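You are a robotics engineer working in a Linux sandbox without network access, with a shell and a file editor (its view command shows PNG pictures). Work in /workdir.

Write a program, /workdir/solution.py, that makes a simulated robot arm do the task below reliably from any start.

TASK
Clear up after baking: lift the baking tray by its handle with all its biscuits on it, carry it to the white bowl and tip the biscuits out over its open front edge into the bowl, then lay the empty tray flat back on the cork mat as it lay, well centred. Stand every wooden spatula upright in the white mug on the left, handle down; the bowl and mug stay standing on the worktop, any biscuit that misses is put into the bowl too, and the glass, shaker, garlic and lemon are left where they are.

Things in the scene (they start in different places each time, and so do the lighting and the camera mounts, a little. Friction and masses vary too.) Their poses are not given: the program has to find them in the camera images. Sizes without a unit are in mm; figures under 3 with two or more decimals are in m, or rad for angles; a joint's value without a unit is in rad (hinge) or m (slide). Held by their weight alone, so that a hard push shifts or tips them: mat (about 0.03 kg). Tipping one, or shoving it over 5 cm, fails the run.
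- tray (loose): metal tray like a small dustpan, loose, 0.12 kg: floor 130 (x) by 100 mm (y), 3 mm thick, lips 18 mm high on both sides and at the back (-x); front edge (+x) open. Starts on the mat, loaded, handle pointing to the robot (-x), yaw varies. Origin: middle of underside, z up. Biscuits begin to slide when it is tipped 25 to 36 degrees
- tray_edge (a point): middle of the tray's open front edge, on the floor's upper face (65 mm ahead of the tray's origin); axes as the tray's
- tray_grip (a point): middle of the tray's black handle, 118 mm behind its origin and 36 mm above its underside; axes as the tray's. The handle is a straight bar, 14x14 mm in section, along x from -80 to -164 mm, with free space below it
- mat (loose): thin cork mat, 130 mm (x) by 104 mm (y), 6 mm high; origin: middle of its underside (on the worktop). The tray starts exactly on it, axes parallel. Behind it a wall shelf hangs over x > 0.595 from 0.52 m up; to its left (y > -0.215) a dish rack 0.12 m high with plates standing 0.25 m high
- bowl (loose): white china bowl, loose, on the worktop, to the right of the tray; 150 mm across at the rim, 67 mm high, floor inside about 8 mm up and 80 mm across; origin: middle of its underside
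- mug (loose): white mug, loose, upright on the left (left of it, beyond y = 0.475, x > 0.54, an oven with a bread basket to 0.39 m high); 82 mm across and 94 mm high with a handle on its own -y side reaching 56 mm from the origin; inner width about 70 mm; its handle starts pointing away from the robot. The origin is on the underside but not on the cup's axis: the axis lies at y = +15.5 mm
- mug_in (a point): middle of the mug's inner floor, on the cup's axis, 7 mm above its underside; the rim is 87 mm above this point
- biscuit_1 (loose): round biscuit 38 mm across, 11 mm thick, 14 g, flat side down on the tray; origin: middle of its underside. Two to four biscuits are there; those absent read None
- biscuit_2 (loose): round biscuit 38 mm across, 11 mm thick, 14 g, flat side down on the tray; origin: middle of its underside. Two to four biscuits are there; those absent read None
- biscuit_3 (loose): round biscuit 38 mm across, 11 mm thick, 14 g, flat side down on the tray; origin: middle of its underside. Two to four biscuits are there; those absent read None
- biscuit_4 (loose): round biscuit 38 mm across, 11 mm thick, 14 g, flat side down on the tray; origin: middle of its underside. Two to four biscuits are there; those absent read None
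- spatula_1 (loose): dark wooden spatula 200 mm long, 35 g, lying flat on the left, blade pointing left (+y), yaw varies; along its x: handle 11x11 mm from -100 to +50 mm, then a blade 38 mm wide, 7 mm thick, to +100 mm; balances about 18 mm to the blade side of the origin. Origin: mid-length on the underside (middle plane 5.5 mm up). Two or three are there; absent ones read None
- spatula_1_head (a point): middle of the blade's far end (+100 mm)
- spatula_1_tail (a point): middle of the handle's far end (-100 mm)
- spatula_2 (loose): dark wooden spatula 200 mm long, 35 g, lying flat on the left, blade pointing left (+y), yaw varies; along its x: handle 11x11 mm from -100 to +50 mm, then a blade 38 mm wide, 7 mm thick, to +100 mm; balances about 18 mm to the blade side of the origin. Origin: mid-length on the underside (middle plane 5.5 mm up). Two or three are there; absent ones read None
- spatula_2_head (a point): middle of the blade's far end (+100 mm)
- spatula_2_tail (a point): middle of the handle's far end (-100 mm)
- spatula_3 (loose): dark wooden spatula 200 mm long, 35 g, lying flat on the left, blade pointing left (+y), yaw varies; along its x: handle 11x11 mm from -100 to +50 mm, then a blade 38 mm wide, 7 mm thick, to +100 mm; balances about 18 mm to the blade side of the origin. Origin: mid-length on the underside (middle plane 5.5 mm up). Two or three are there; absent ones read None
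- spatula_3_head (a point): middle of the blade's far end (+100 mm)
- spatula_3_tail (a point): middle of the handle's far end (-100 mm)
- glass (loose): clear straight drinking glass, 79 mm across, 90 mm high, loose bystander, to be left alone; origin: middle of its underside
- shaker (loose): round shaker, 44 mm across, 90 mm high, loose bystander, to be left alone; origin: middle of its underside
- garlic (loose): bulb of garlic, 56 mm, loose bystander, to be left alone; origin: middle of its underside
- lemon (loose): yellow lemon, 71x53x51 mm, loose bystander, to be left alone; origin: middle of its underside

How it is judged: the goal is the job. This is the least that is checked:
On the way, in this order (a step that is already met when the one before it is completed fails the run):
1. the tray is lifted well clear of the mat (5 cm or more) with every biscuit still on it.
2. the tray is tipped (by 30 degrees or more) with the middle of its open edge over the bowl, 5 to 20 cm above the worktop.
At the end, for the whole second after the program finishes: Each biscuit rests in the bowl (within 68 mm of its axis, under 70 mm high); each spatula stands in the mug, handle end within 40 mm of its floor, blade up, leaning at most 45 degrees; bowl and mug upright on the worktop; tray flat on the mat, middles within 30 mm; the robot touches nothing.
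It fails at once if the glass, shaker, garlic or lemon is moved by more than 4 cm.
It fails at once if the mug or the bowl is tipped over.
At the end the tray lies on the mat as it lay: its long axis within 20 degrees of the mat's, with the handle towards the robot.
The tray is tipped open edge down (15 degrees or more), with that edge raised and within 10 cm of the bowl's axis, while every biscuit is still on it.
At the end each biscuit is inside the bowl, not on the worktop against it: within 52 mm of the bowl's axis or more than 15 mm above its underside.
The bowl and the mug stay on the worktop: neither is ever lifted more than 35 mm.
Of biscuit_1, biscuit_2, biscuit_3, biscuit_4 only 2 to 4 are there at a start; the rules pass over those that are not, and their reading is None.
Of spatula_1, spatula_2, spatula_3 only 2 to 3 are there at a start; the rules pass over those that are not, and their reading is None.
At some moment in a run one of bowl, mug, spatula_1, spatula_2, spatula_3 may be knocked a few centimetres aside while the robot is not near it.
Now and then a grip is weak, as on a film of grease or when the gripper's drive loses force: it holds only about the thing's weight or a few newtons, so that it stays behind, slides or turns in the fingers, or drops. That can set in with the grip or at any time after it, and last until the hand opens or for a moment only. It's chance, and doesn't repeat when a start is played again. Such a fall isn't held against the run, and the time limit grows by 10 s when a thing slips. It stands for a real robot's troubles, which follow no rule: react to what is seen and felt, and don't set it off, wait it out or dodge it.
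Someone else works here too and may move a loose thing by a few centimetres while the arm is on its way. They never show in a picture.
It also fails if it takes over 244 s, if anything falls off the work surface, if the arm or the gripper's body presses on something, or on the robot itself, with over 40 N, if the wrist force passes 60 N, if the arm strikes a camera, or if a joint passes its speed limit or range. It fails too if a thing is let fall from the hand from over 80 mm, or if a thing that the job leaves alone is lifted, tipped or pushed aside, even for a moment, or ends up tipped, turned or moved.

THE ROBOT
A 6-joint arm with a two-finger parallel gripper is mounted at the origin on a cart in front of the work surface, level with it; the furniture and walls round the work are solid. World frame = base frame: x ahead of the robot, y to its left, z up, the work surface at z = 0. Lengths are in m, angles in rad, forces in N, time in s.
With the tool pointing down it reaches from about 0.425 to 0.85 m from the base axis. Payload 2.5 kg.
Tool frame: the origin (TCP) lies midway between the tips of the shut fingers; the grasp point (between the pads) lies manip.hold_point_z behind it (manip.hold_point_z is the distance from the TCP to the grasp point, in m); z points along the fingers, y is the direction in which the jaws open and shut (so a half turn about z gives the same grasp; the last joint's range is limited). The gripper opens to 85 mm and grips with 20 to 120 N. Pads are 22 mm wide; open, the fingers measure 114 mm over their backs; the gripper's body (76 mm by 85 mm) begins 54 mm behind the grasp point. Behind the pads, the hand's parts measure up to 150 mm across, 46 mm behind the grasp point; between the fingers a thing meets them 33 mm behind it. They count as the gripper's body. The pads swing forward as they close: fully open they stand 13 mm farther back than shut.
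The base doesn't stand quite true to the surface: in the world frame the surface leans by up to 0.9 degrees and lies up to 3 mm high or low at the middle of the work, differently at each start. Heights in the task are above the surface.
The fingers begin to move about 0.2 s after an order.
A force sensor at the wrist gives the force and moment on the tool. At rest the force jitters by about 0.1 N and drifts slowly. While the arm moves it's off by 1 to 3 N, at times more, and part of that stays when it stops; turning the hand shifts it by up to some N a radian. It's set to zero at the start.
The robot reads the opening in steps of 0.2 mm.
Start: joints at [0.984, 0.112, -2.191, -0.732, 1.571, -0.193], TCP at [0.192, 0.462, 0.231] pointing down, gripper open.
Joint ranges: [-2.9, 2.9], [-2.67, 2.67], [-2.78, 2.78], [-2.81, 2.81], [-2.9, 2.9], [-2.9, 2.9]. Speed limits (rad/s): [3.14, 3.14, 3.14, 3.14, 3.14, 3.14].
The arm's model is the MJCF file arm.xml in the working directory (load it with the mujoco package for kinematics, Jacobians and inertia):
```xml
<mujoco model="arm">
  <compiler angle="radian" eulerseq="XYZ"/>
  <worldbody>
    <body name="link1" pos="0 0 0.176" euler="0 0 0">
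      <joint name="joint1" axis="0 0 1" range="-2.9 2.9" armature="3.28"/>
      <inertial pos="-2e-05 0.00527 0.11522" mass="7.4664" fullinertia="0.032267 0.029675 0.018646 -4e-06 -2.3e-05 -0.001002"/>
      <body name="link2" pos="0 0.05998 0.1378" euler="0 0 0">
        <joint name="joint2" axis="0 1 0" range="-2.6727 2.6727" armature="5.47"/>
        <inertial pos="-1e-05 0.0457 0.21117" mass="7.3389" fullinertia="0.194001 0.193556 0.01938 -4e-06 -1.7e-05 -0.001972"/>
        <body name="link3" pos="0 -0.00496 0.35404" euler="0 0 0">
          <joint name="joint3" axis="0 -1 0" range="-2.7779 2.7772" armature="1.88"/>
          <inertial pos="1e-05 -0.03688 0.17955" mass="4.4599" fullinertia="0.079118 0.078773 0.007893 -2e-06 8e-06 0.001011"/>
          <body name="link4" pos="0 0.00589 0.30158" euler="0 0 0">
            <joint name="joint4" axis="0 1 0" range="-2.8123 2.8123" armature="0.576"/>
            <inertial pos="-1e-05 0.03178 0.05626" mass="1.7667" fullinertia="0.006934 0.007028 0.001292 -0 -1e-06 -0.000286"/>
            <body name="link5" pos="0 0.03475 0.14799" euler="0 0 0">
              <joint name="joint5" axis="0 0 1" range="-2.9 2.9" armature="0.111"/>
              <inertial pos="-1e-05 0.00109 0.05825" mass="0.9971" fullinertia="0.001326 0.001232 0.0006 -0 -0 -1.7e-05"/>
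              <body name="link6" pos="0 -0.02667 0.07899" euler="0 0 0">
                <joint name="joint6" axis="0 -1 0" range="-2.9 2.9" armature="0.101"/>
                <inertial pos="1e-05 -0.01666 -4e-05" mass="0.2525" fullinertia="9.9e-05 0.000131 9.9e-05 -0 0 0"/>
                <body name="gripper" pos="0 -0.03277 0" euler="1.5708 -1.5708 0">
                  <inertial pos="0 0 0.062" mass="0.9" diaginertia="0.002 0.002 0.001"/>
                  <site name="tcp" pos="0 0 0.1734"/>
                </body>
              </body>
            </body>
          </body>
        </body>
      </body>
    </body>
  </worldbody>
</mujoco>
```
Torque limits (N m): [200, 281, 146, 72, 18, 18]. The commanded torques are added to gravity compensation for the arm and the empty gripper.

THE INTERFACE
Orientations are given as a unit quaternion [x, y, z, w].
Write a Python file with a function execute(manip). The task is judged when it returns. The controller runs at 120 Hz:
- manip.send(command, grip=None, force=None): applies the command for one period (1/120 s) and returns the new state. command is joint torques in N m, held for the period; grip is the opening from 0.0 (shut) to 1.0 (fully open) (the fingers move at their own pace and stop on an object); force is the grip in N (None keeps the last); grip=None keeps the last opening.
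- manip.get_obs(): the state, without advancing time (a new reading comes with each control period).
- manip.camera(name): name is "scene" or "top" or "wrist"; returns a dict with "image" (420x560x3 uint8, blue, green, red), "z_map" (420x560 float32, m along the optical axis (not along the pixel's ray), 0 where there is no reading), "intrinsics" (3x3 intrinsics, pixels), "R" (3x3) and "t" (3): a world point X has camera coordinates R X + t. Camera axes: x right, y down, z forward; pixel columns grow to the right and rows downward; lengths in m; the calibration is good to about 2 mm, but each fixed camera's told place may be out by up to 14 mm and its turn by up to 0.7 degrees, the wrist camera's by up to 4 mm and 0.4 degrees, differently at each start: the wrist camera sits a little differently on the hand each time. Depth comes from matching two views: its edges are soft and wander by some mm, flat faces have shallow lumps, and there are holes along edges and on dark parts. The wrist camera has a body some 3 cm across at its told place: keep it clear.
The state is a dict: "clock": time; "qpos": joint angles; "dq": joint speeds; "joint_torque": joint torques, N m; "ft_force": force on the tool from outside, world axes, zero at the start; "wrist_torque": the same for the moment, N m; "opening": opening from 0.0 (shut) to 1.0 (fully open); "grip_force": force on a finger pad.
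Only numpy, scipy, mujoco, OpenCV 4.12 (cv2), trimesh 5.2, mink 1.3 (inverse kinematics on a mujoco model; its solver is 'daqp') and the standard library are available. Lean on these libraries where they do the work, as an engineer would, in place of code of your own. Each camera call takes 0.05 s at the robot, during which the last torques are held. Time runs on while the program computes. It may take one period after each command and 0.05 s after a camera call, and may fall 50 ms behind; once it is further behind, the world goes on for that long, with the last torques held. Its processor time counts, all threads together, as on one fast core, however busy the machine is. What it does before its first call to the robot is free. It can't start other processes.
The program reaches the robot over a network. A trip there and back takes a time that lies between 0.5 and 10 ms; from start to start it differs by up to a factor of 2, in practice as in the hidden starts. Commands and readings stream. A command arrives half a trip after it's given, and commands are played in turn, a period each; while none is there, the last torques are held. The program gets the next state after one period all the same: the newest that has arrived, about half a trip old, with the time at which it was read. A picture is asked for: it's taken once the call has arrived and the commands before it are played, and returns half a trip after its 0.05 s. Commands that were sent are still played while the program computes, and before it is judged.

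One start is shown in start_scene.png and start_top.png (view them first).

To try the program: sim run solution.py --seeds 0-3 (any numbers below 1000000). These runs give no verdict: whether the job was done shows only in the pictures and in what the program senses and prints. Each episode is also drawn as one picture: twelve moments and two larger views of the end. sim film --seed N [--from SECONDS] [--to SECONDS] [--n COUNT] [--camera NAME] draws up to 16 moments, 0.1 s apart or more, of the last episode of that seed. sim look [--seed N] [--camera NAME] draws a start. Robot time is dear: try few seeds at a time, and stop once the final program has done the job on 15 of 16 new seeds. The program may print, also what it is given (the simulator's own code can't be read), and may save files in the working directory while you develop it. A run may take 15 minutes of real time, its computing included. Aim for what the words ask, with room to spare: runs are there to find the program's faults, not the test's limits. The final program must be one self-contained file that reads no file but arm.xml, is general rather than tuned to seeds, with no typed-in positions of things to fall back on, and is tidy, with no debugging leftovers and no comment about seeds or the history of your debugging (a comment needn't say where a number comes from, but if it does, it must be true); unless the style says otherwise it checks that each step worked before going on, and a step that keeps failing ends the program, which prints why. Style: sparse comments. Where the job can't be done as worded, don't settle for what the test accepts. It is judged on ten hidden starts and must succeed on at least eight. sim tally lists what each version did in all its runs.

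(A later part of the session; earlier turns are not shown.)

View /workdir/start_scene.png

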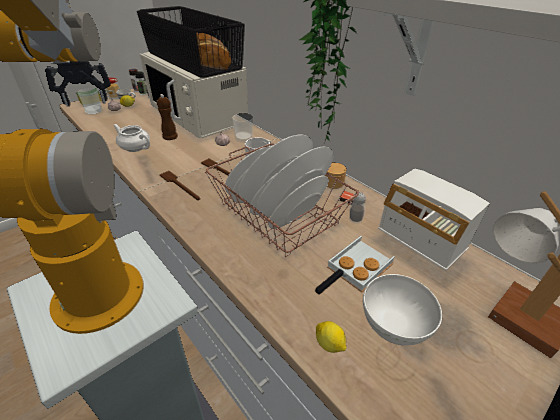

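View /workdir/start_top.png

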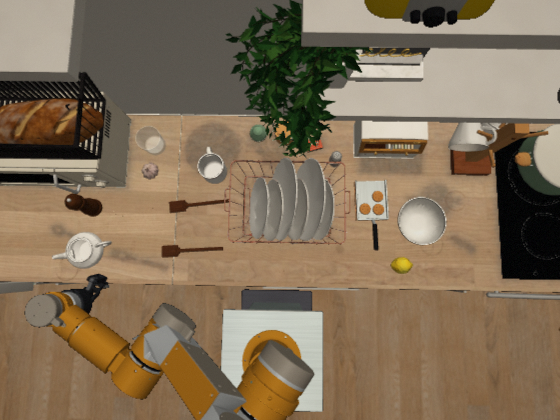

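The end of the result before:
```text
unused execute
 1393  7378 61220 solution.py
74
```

```bash
cd /workdir && sim run solution.py --seeds 100-103
```

```text
seed 100: ran (78.38 s)
  peaks (forces smoothed over 0.04 s; joint_speed as a share of its limit): {'wrist_N': 7.0, 'joint_speed': 0.7}; upsets: ['spatula_3 knocked at 7.1 s']
  printed:
       4.2 s  4 biscuits on the tray
      29.2 s  tray on the mat, no biscuit outside the bowl, 3 seen in it
      34.3 s  0 spatulas in the mug, 2 outside
      55.3 s  1 spatulas in the mug, 1 outside
      76.8 s  2 spatulas in the mug, 0 outside
      76.8 s  done
seed 101: ran (85.3 s)
  peaks (forces smoothed over 0.04 s; joint_speed as a share of its limit): {'wrist_N': 7.89, 'joint_speed': 0.7}; upsets: ['bowl knocked at 26.4 s']
  printed:
       4.2 s  4 biscuits on the tray
       8.4 s  setback: the grip gave way
      27.7 s  the bowl has moved
      35.7 s  tray on the mat, no biscuit outside the bowl, 3 seen in it
      40.9 s  0 spatulas in the mug, 2 outside
      62.4 s  1 spatulas in the mug, 1 outside
      83.7 s  2 spatulas in the mug, 0 outside
      83.7 s  done
seed 102: ran (95.22 s)
  peaks (forces smoothed over 0.04 s; joint_speed as a share of its limit): {'wrist_N': 6.91, 'joint_speed': 0.7}; upsets: ['bowl was moved 26 mm at 4.9 s', 'spatula_2 knocked at 9.4 s']
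  printed:
       4.2 s  3 biscuits on the tray
       7.8 s  the bowl has moved
      26.1 s  tray on the mat, no biscuit outside the bowl, 3 seen in it
      31.7 s  0 spatulas in the mug, 2 outside
      53.9 s  1 spatulas in the mug, 1 outside
      72.1 s  1 spatulas in the mug, 1 outside
      93.6 s  2 spatulas in the mug, 0 outside
      93.6 s  done
seed 103: ran (115.24 s)
  peaks (forces smoothed over 0.04 s; joint_speed as a share of its limit): {'wrist_N': 8.3, 'joint_speed': 0.7}; upsets: ['bowl was moved 18 mm at 4.8 s', 'spatula_2 knocked at 20.3 s']
  printed:
       4.2 s  3 biscuits on the tray
       7.8 s  the bowl has moved
       8.5 s  setback: the grip gave way
      34.0 s  tray on the mat, no biscuit outside the bowl, 3 seen in it
      39.5 s  0 spatulas in the mug, 3 outside
      61.0 s  1 spatulas in the mug, 2 outside
      66.7 s  setback: the grip gave way
      70.5 s  1 spatulas in the mug, 2 outside
      91.7 s  2 spatulas in the mug, 1 outside
     113.6 s  3 spatulas in the mug, 0 outside
     113.6 s  done
seed 100 drawn, picture: /workdir/pics/film_41_100.png
seed 101 drawn, picture: /workdir/pics/film_41_101.png
seed 102 drawn, picture: /workdir/pics/film_41_102.png
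seed 103 drawn, picture: /workdir/pics/film_41_103.png
4 run
```

View /workdir/pics/film_41_100.png

View /workdir/pics/film_41_101.png

View /workdir/pics/film_41_102.png

View /workdir/pics/film_41_103.png

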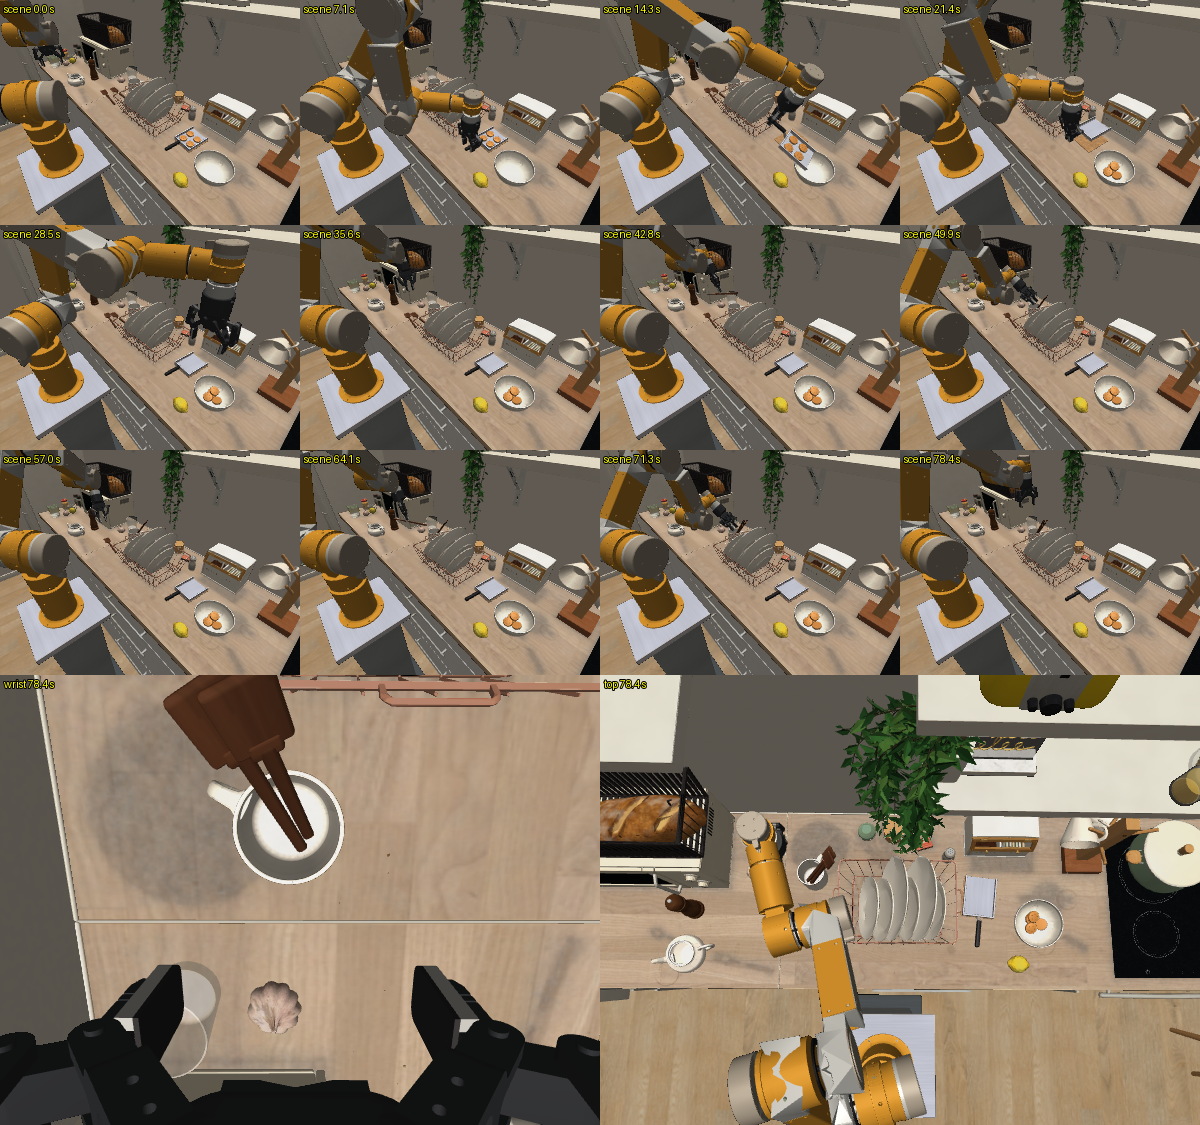

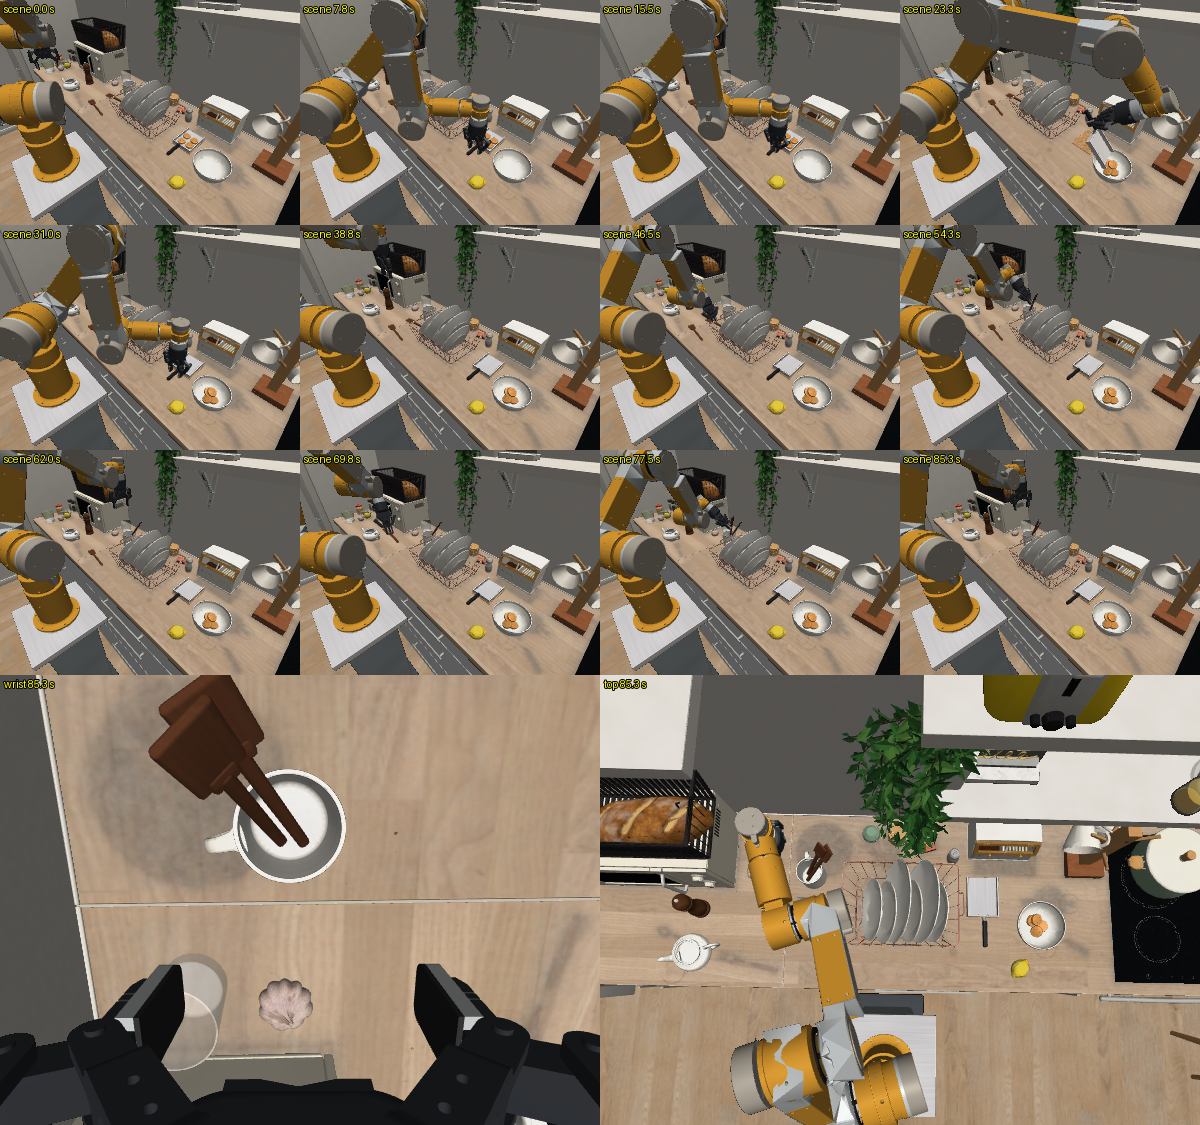

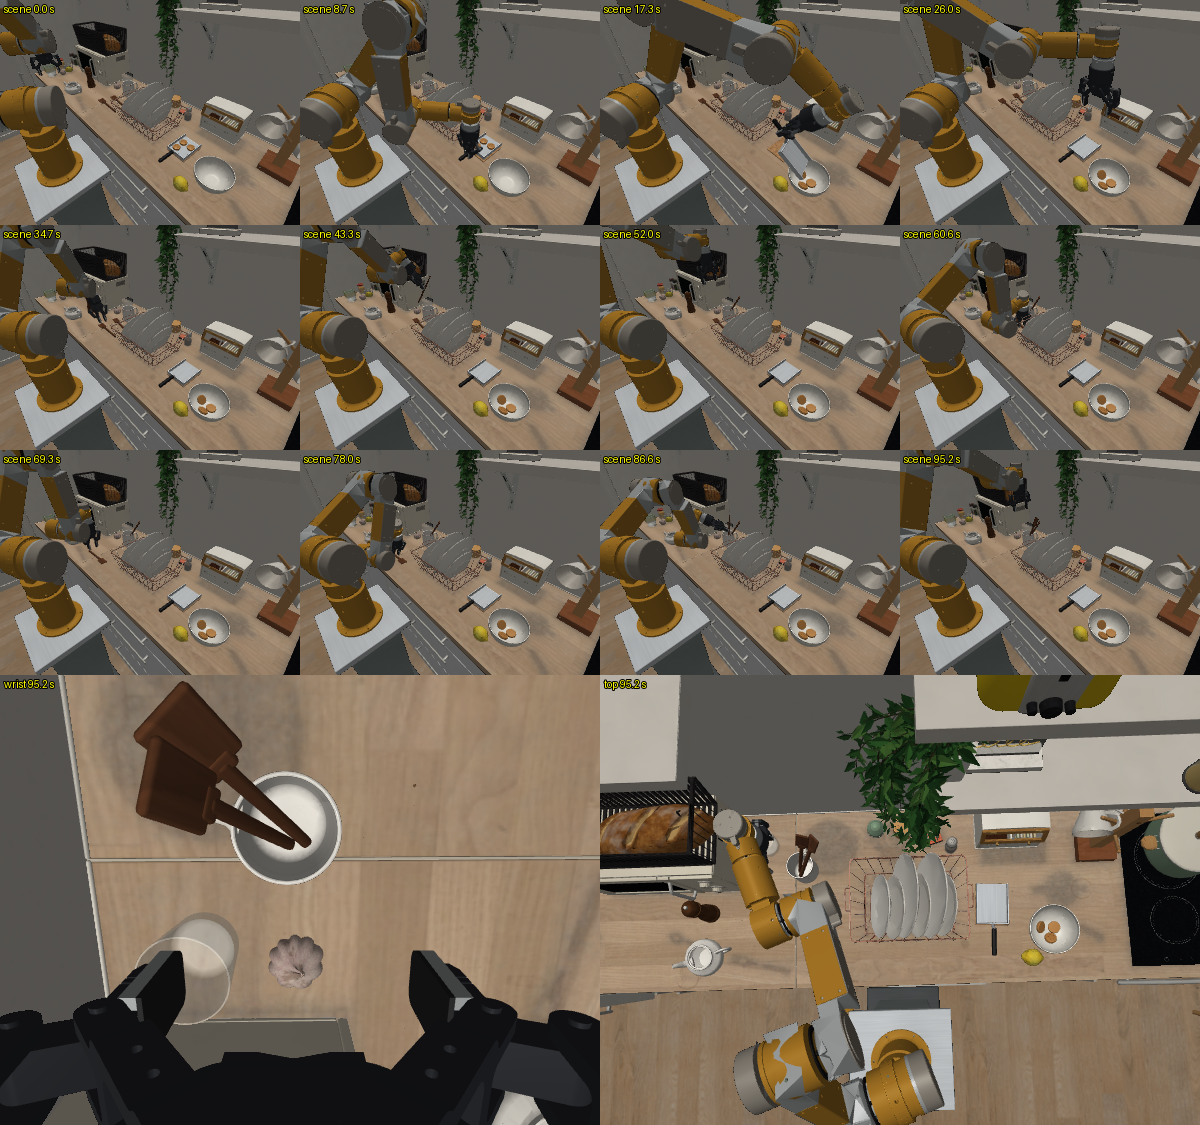

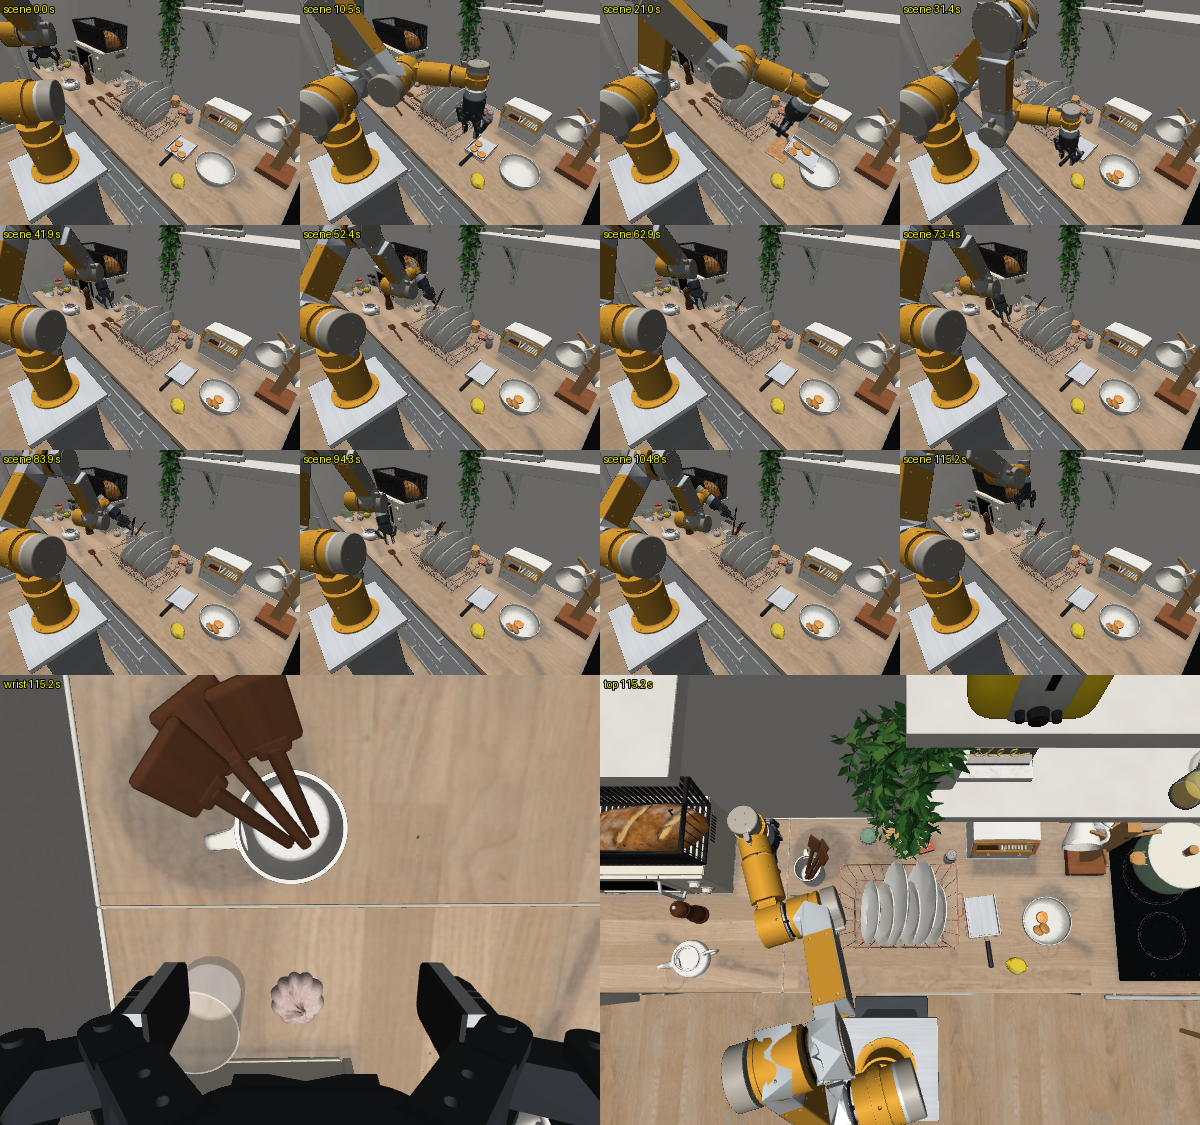

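```bash
cd /workdir && sim run solution.py --seeds 104-107
```

```text
seed 104: ran (76.89 s)
  peaks (forces smoothed over 0.04 s; joint_speed as a share of its limit): {'wrist_N': 8.75, 'joint_speed': 0.7}; upsets: ['bowl knocked at 25.2 s']
  printed:
       4.2 s  3 biscuits on the tray
      25.8 s  tray on the mat, no biscuit outside the bowl, 3 seen in it
      31.4 s  0 spatulas in the mug, 2 outside
      53.4 s  1 spatulas in the mug, 1 outside
      75.3 s  2 spatulas in the mug, 0 outside
      75.3 s  done
seed 105: ran (97.41 s)
  peaks (forces smoothed over 0.04 s; joint_speed as a share of its limit): {'wrist_N': 7.94, 'joint_speed': 0.7}; upsets: ['bowl was moved 29 mm at 5.9 s', 'spatula_1 knocked at 25.3 s']
  printed:
       4.2 s  2 biscuits on the tray
       7.7 s  the bowl has moved
      25.9 s  tray on the mat, no biscuit outside the bowl, 2 seen in it
      31.4 s  0 spatulas in the mug, 3 outside
      52.7 s  1 spatulas in the mug, 2 outside
      73.9 s  2 spatulas in the mug, 1 outside
      95.8 s  3 spatulas in the mug, 0 outside
      95.8 s  done
seed 106: ran (99.96 s)
  peaks (forces smoothed over 0.04 s; joint_speed as a share of its limit): {'wrist_N': 7.4, 'joint_speed': 0.71}; upsets: ['mug knocked at 39.2 s']
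  printed:
       6.0 s  1 biscuits on the tray
       7.5 s  setback: the tray is no longer where it was
      12.1 s  setback: the tray is no longer where it was
      19.5 s  setback: the grip gave way
      47.2 s  tray on the mat, no biscuit outside the bowl, 2 seen in it
      53.2 s  0 spatulas in the mug, 2 outside
      76.1 s  1 spatulas in the mug, 1 outside
      98.4 s  2 spatulas in the mug, 0 outside
      98.4 s  done
seed 107: ran (96.76 s)
  peaks (forces smoothed over 0.04 s; joint_speed as a share of its limit): {'wrist_N': 6.92, 'joint_speed': 0.7}; upsets: ['mug knocked at 48.1 s']
  printed:
       4.2 s  3 biscuits on the tray
      25.9 s  tray on the mat, no biscuit outside the bowl, 3 seen in it
      31.4 s  0 spatulas in the mug, 3 outside
      52.7 s  1 spatulas in the mug, 2 outside
      74.0 s  2 spatulas in the mug, 1 outside
      95.2 s  3 spatulas in the mug, 0 outside
      95.2 s  done
seed 104 drawn, picture: /workdir/pics/film_45_104.png
seed 105 drawn, picture: /workdir/pics/film_45_105.png
seed 106 drawn, picture: /workdir/pics/film_45_106.png
seed 107 drawn, picture: /workdir/pics/film_45_107.png
4 run
```

View /workdir/pics/film_45_106.png

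View /workdir/pics/film_45_104.png

View /workdir/pics/film_45_105.png

View /workdir/pics/film_45_107.png

```bash
cd /workdir && sim film --seed 106 --from 3.5 --to 20 --n 16 --camera wrist
```

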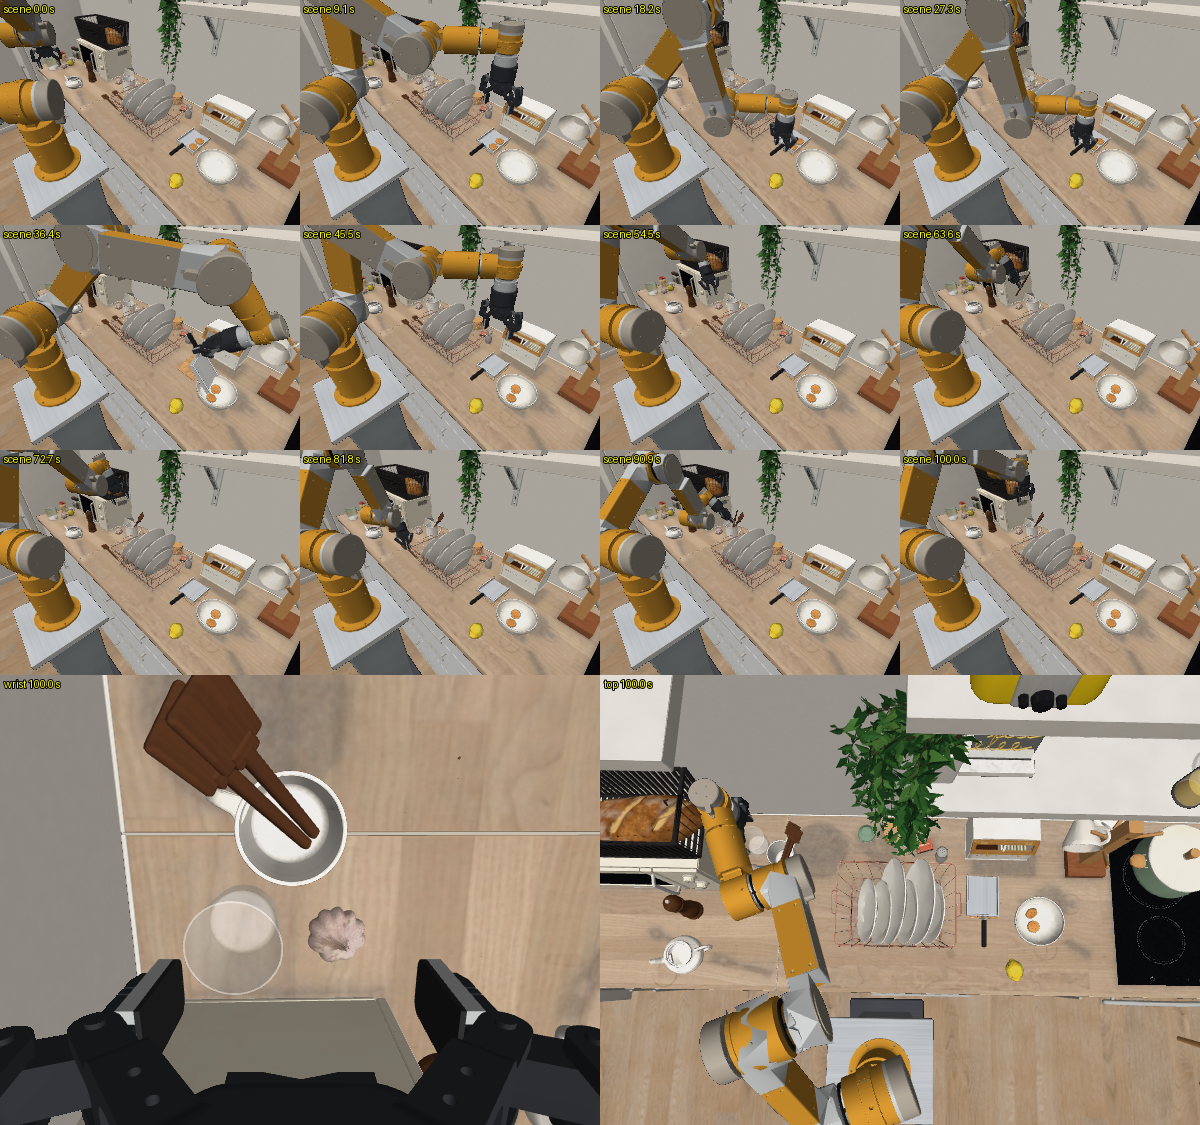

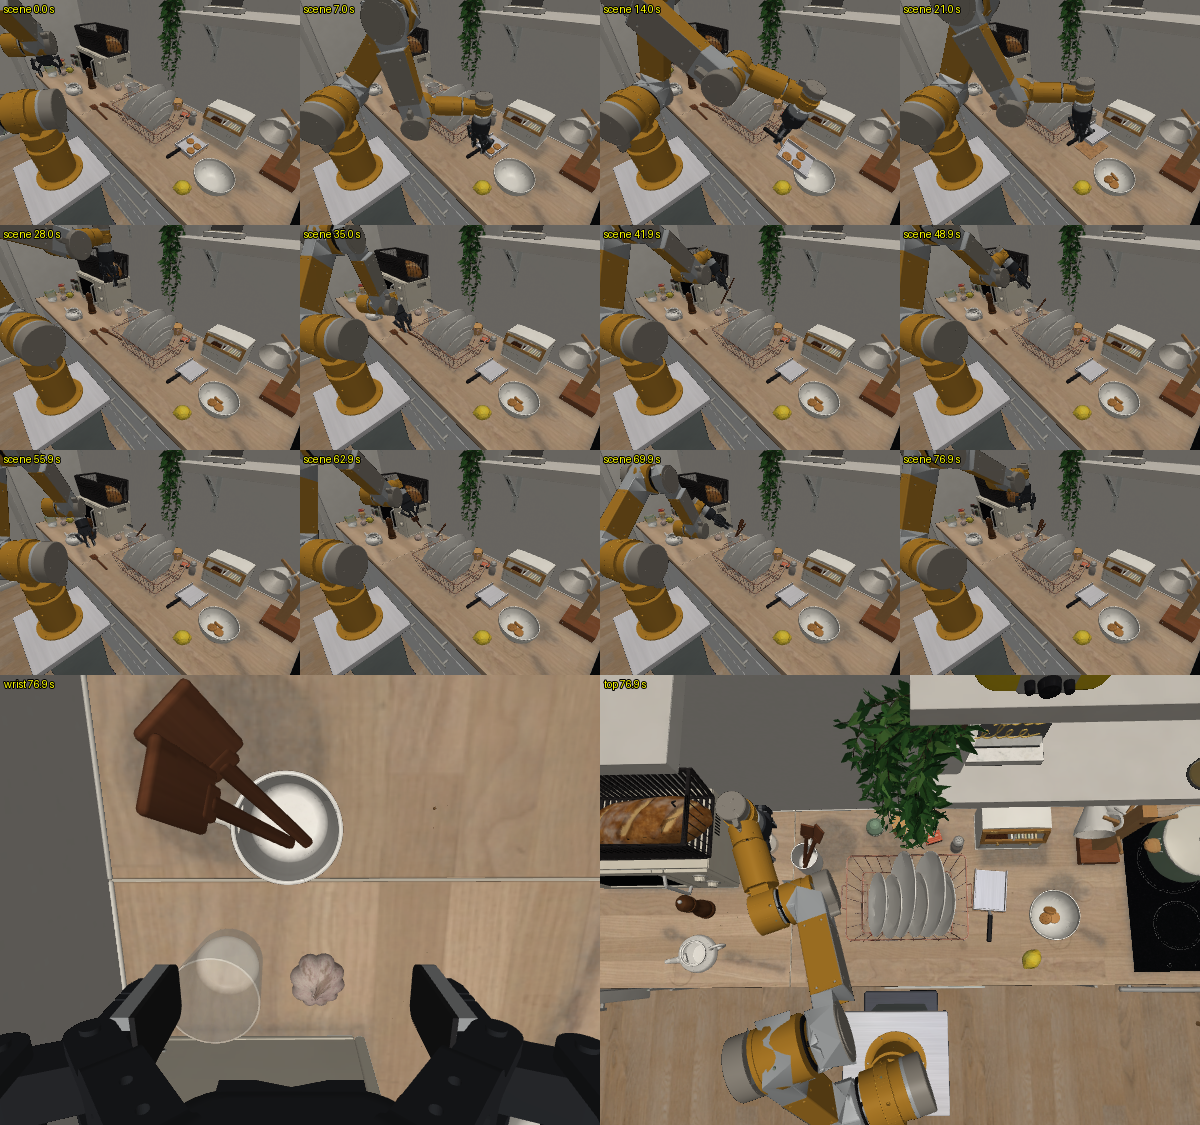

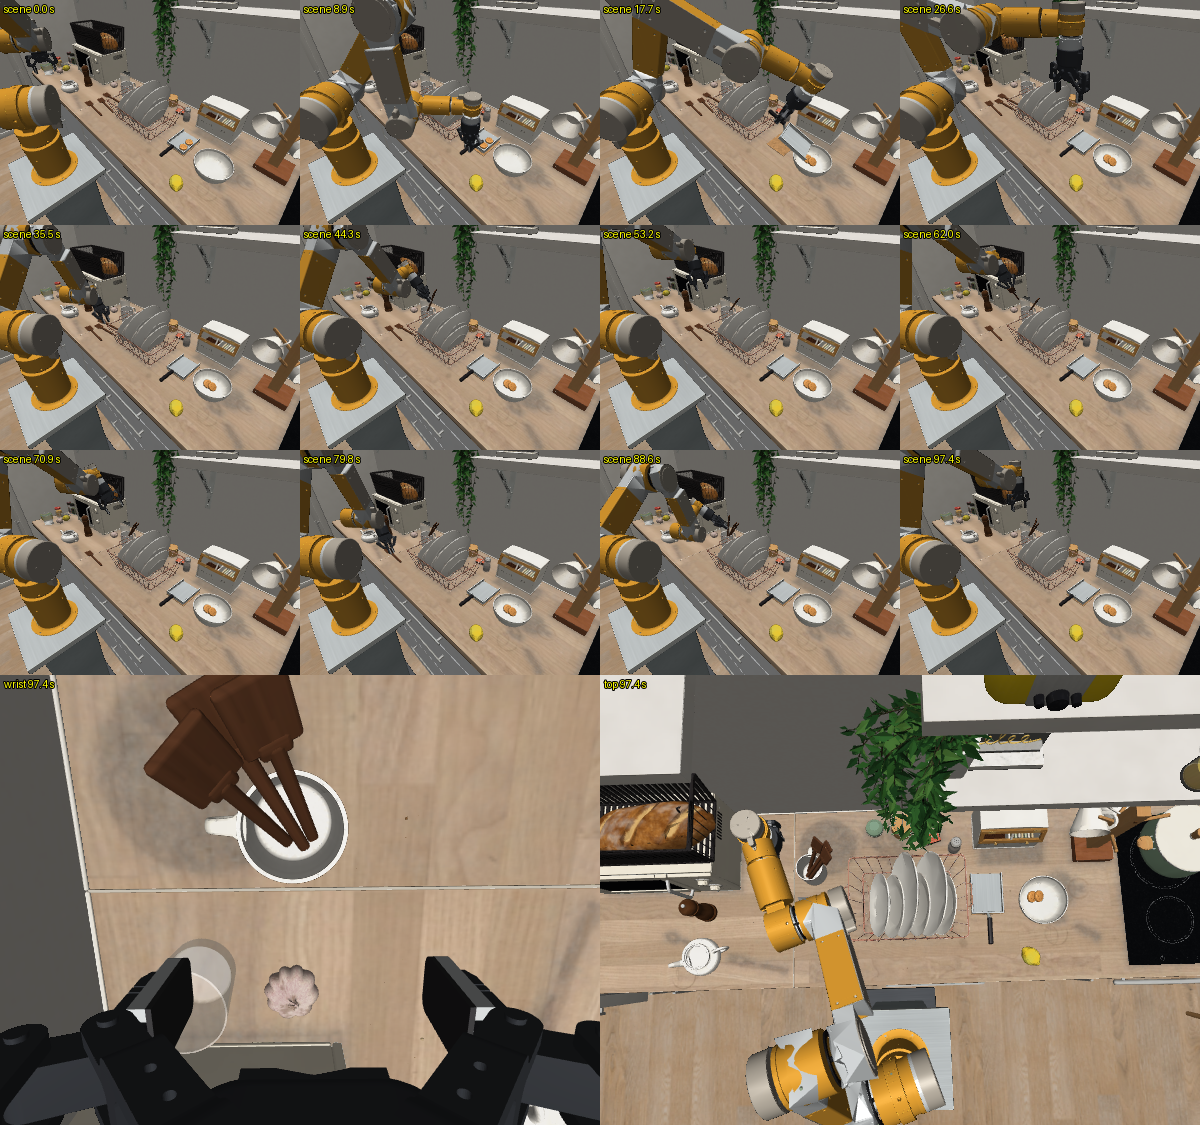

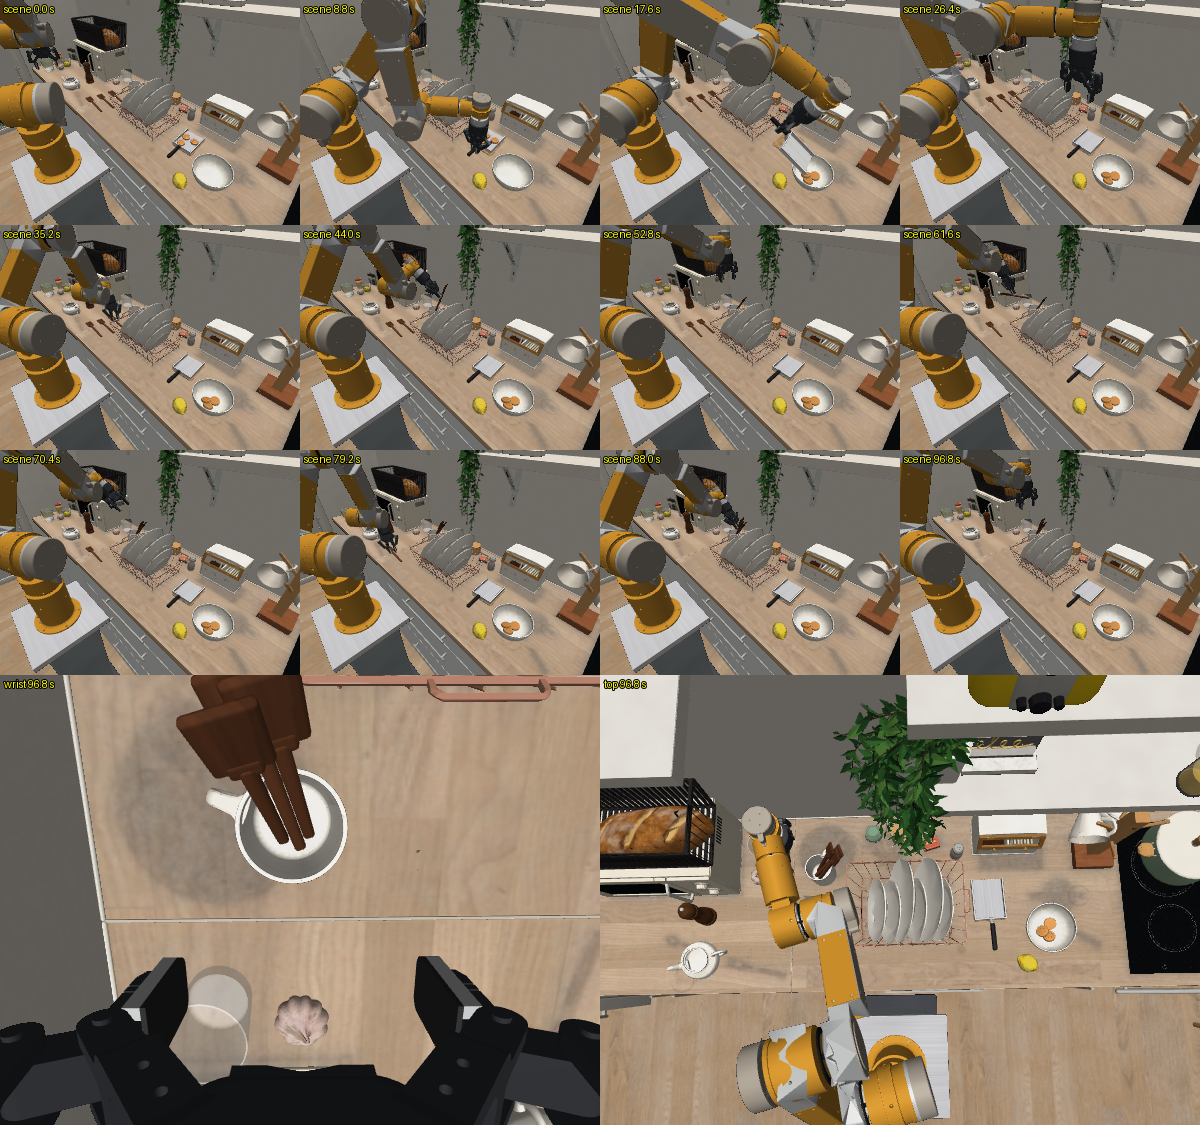

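```text
picture: /workdir/pics/part_11_106.png
```

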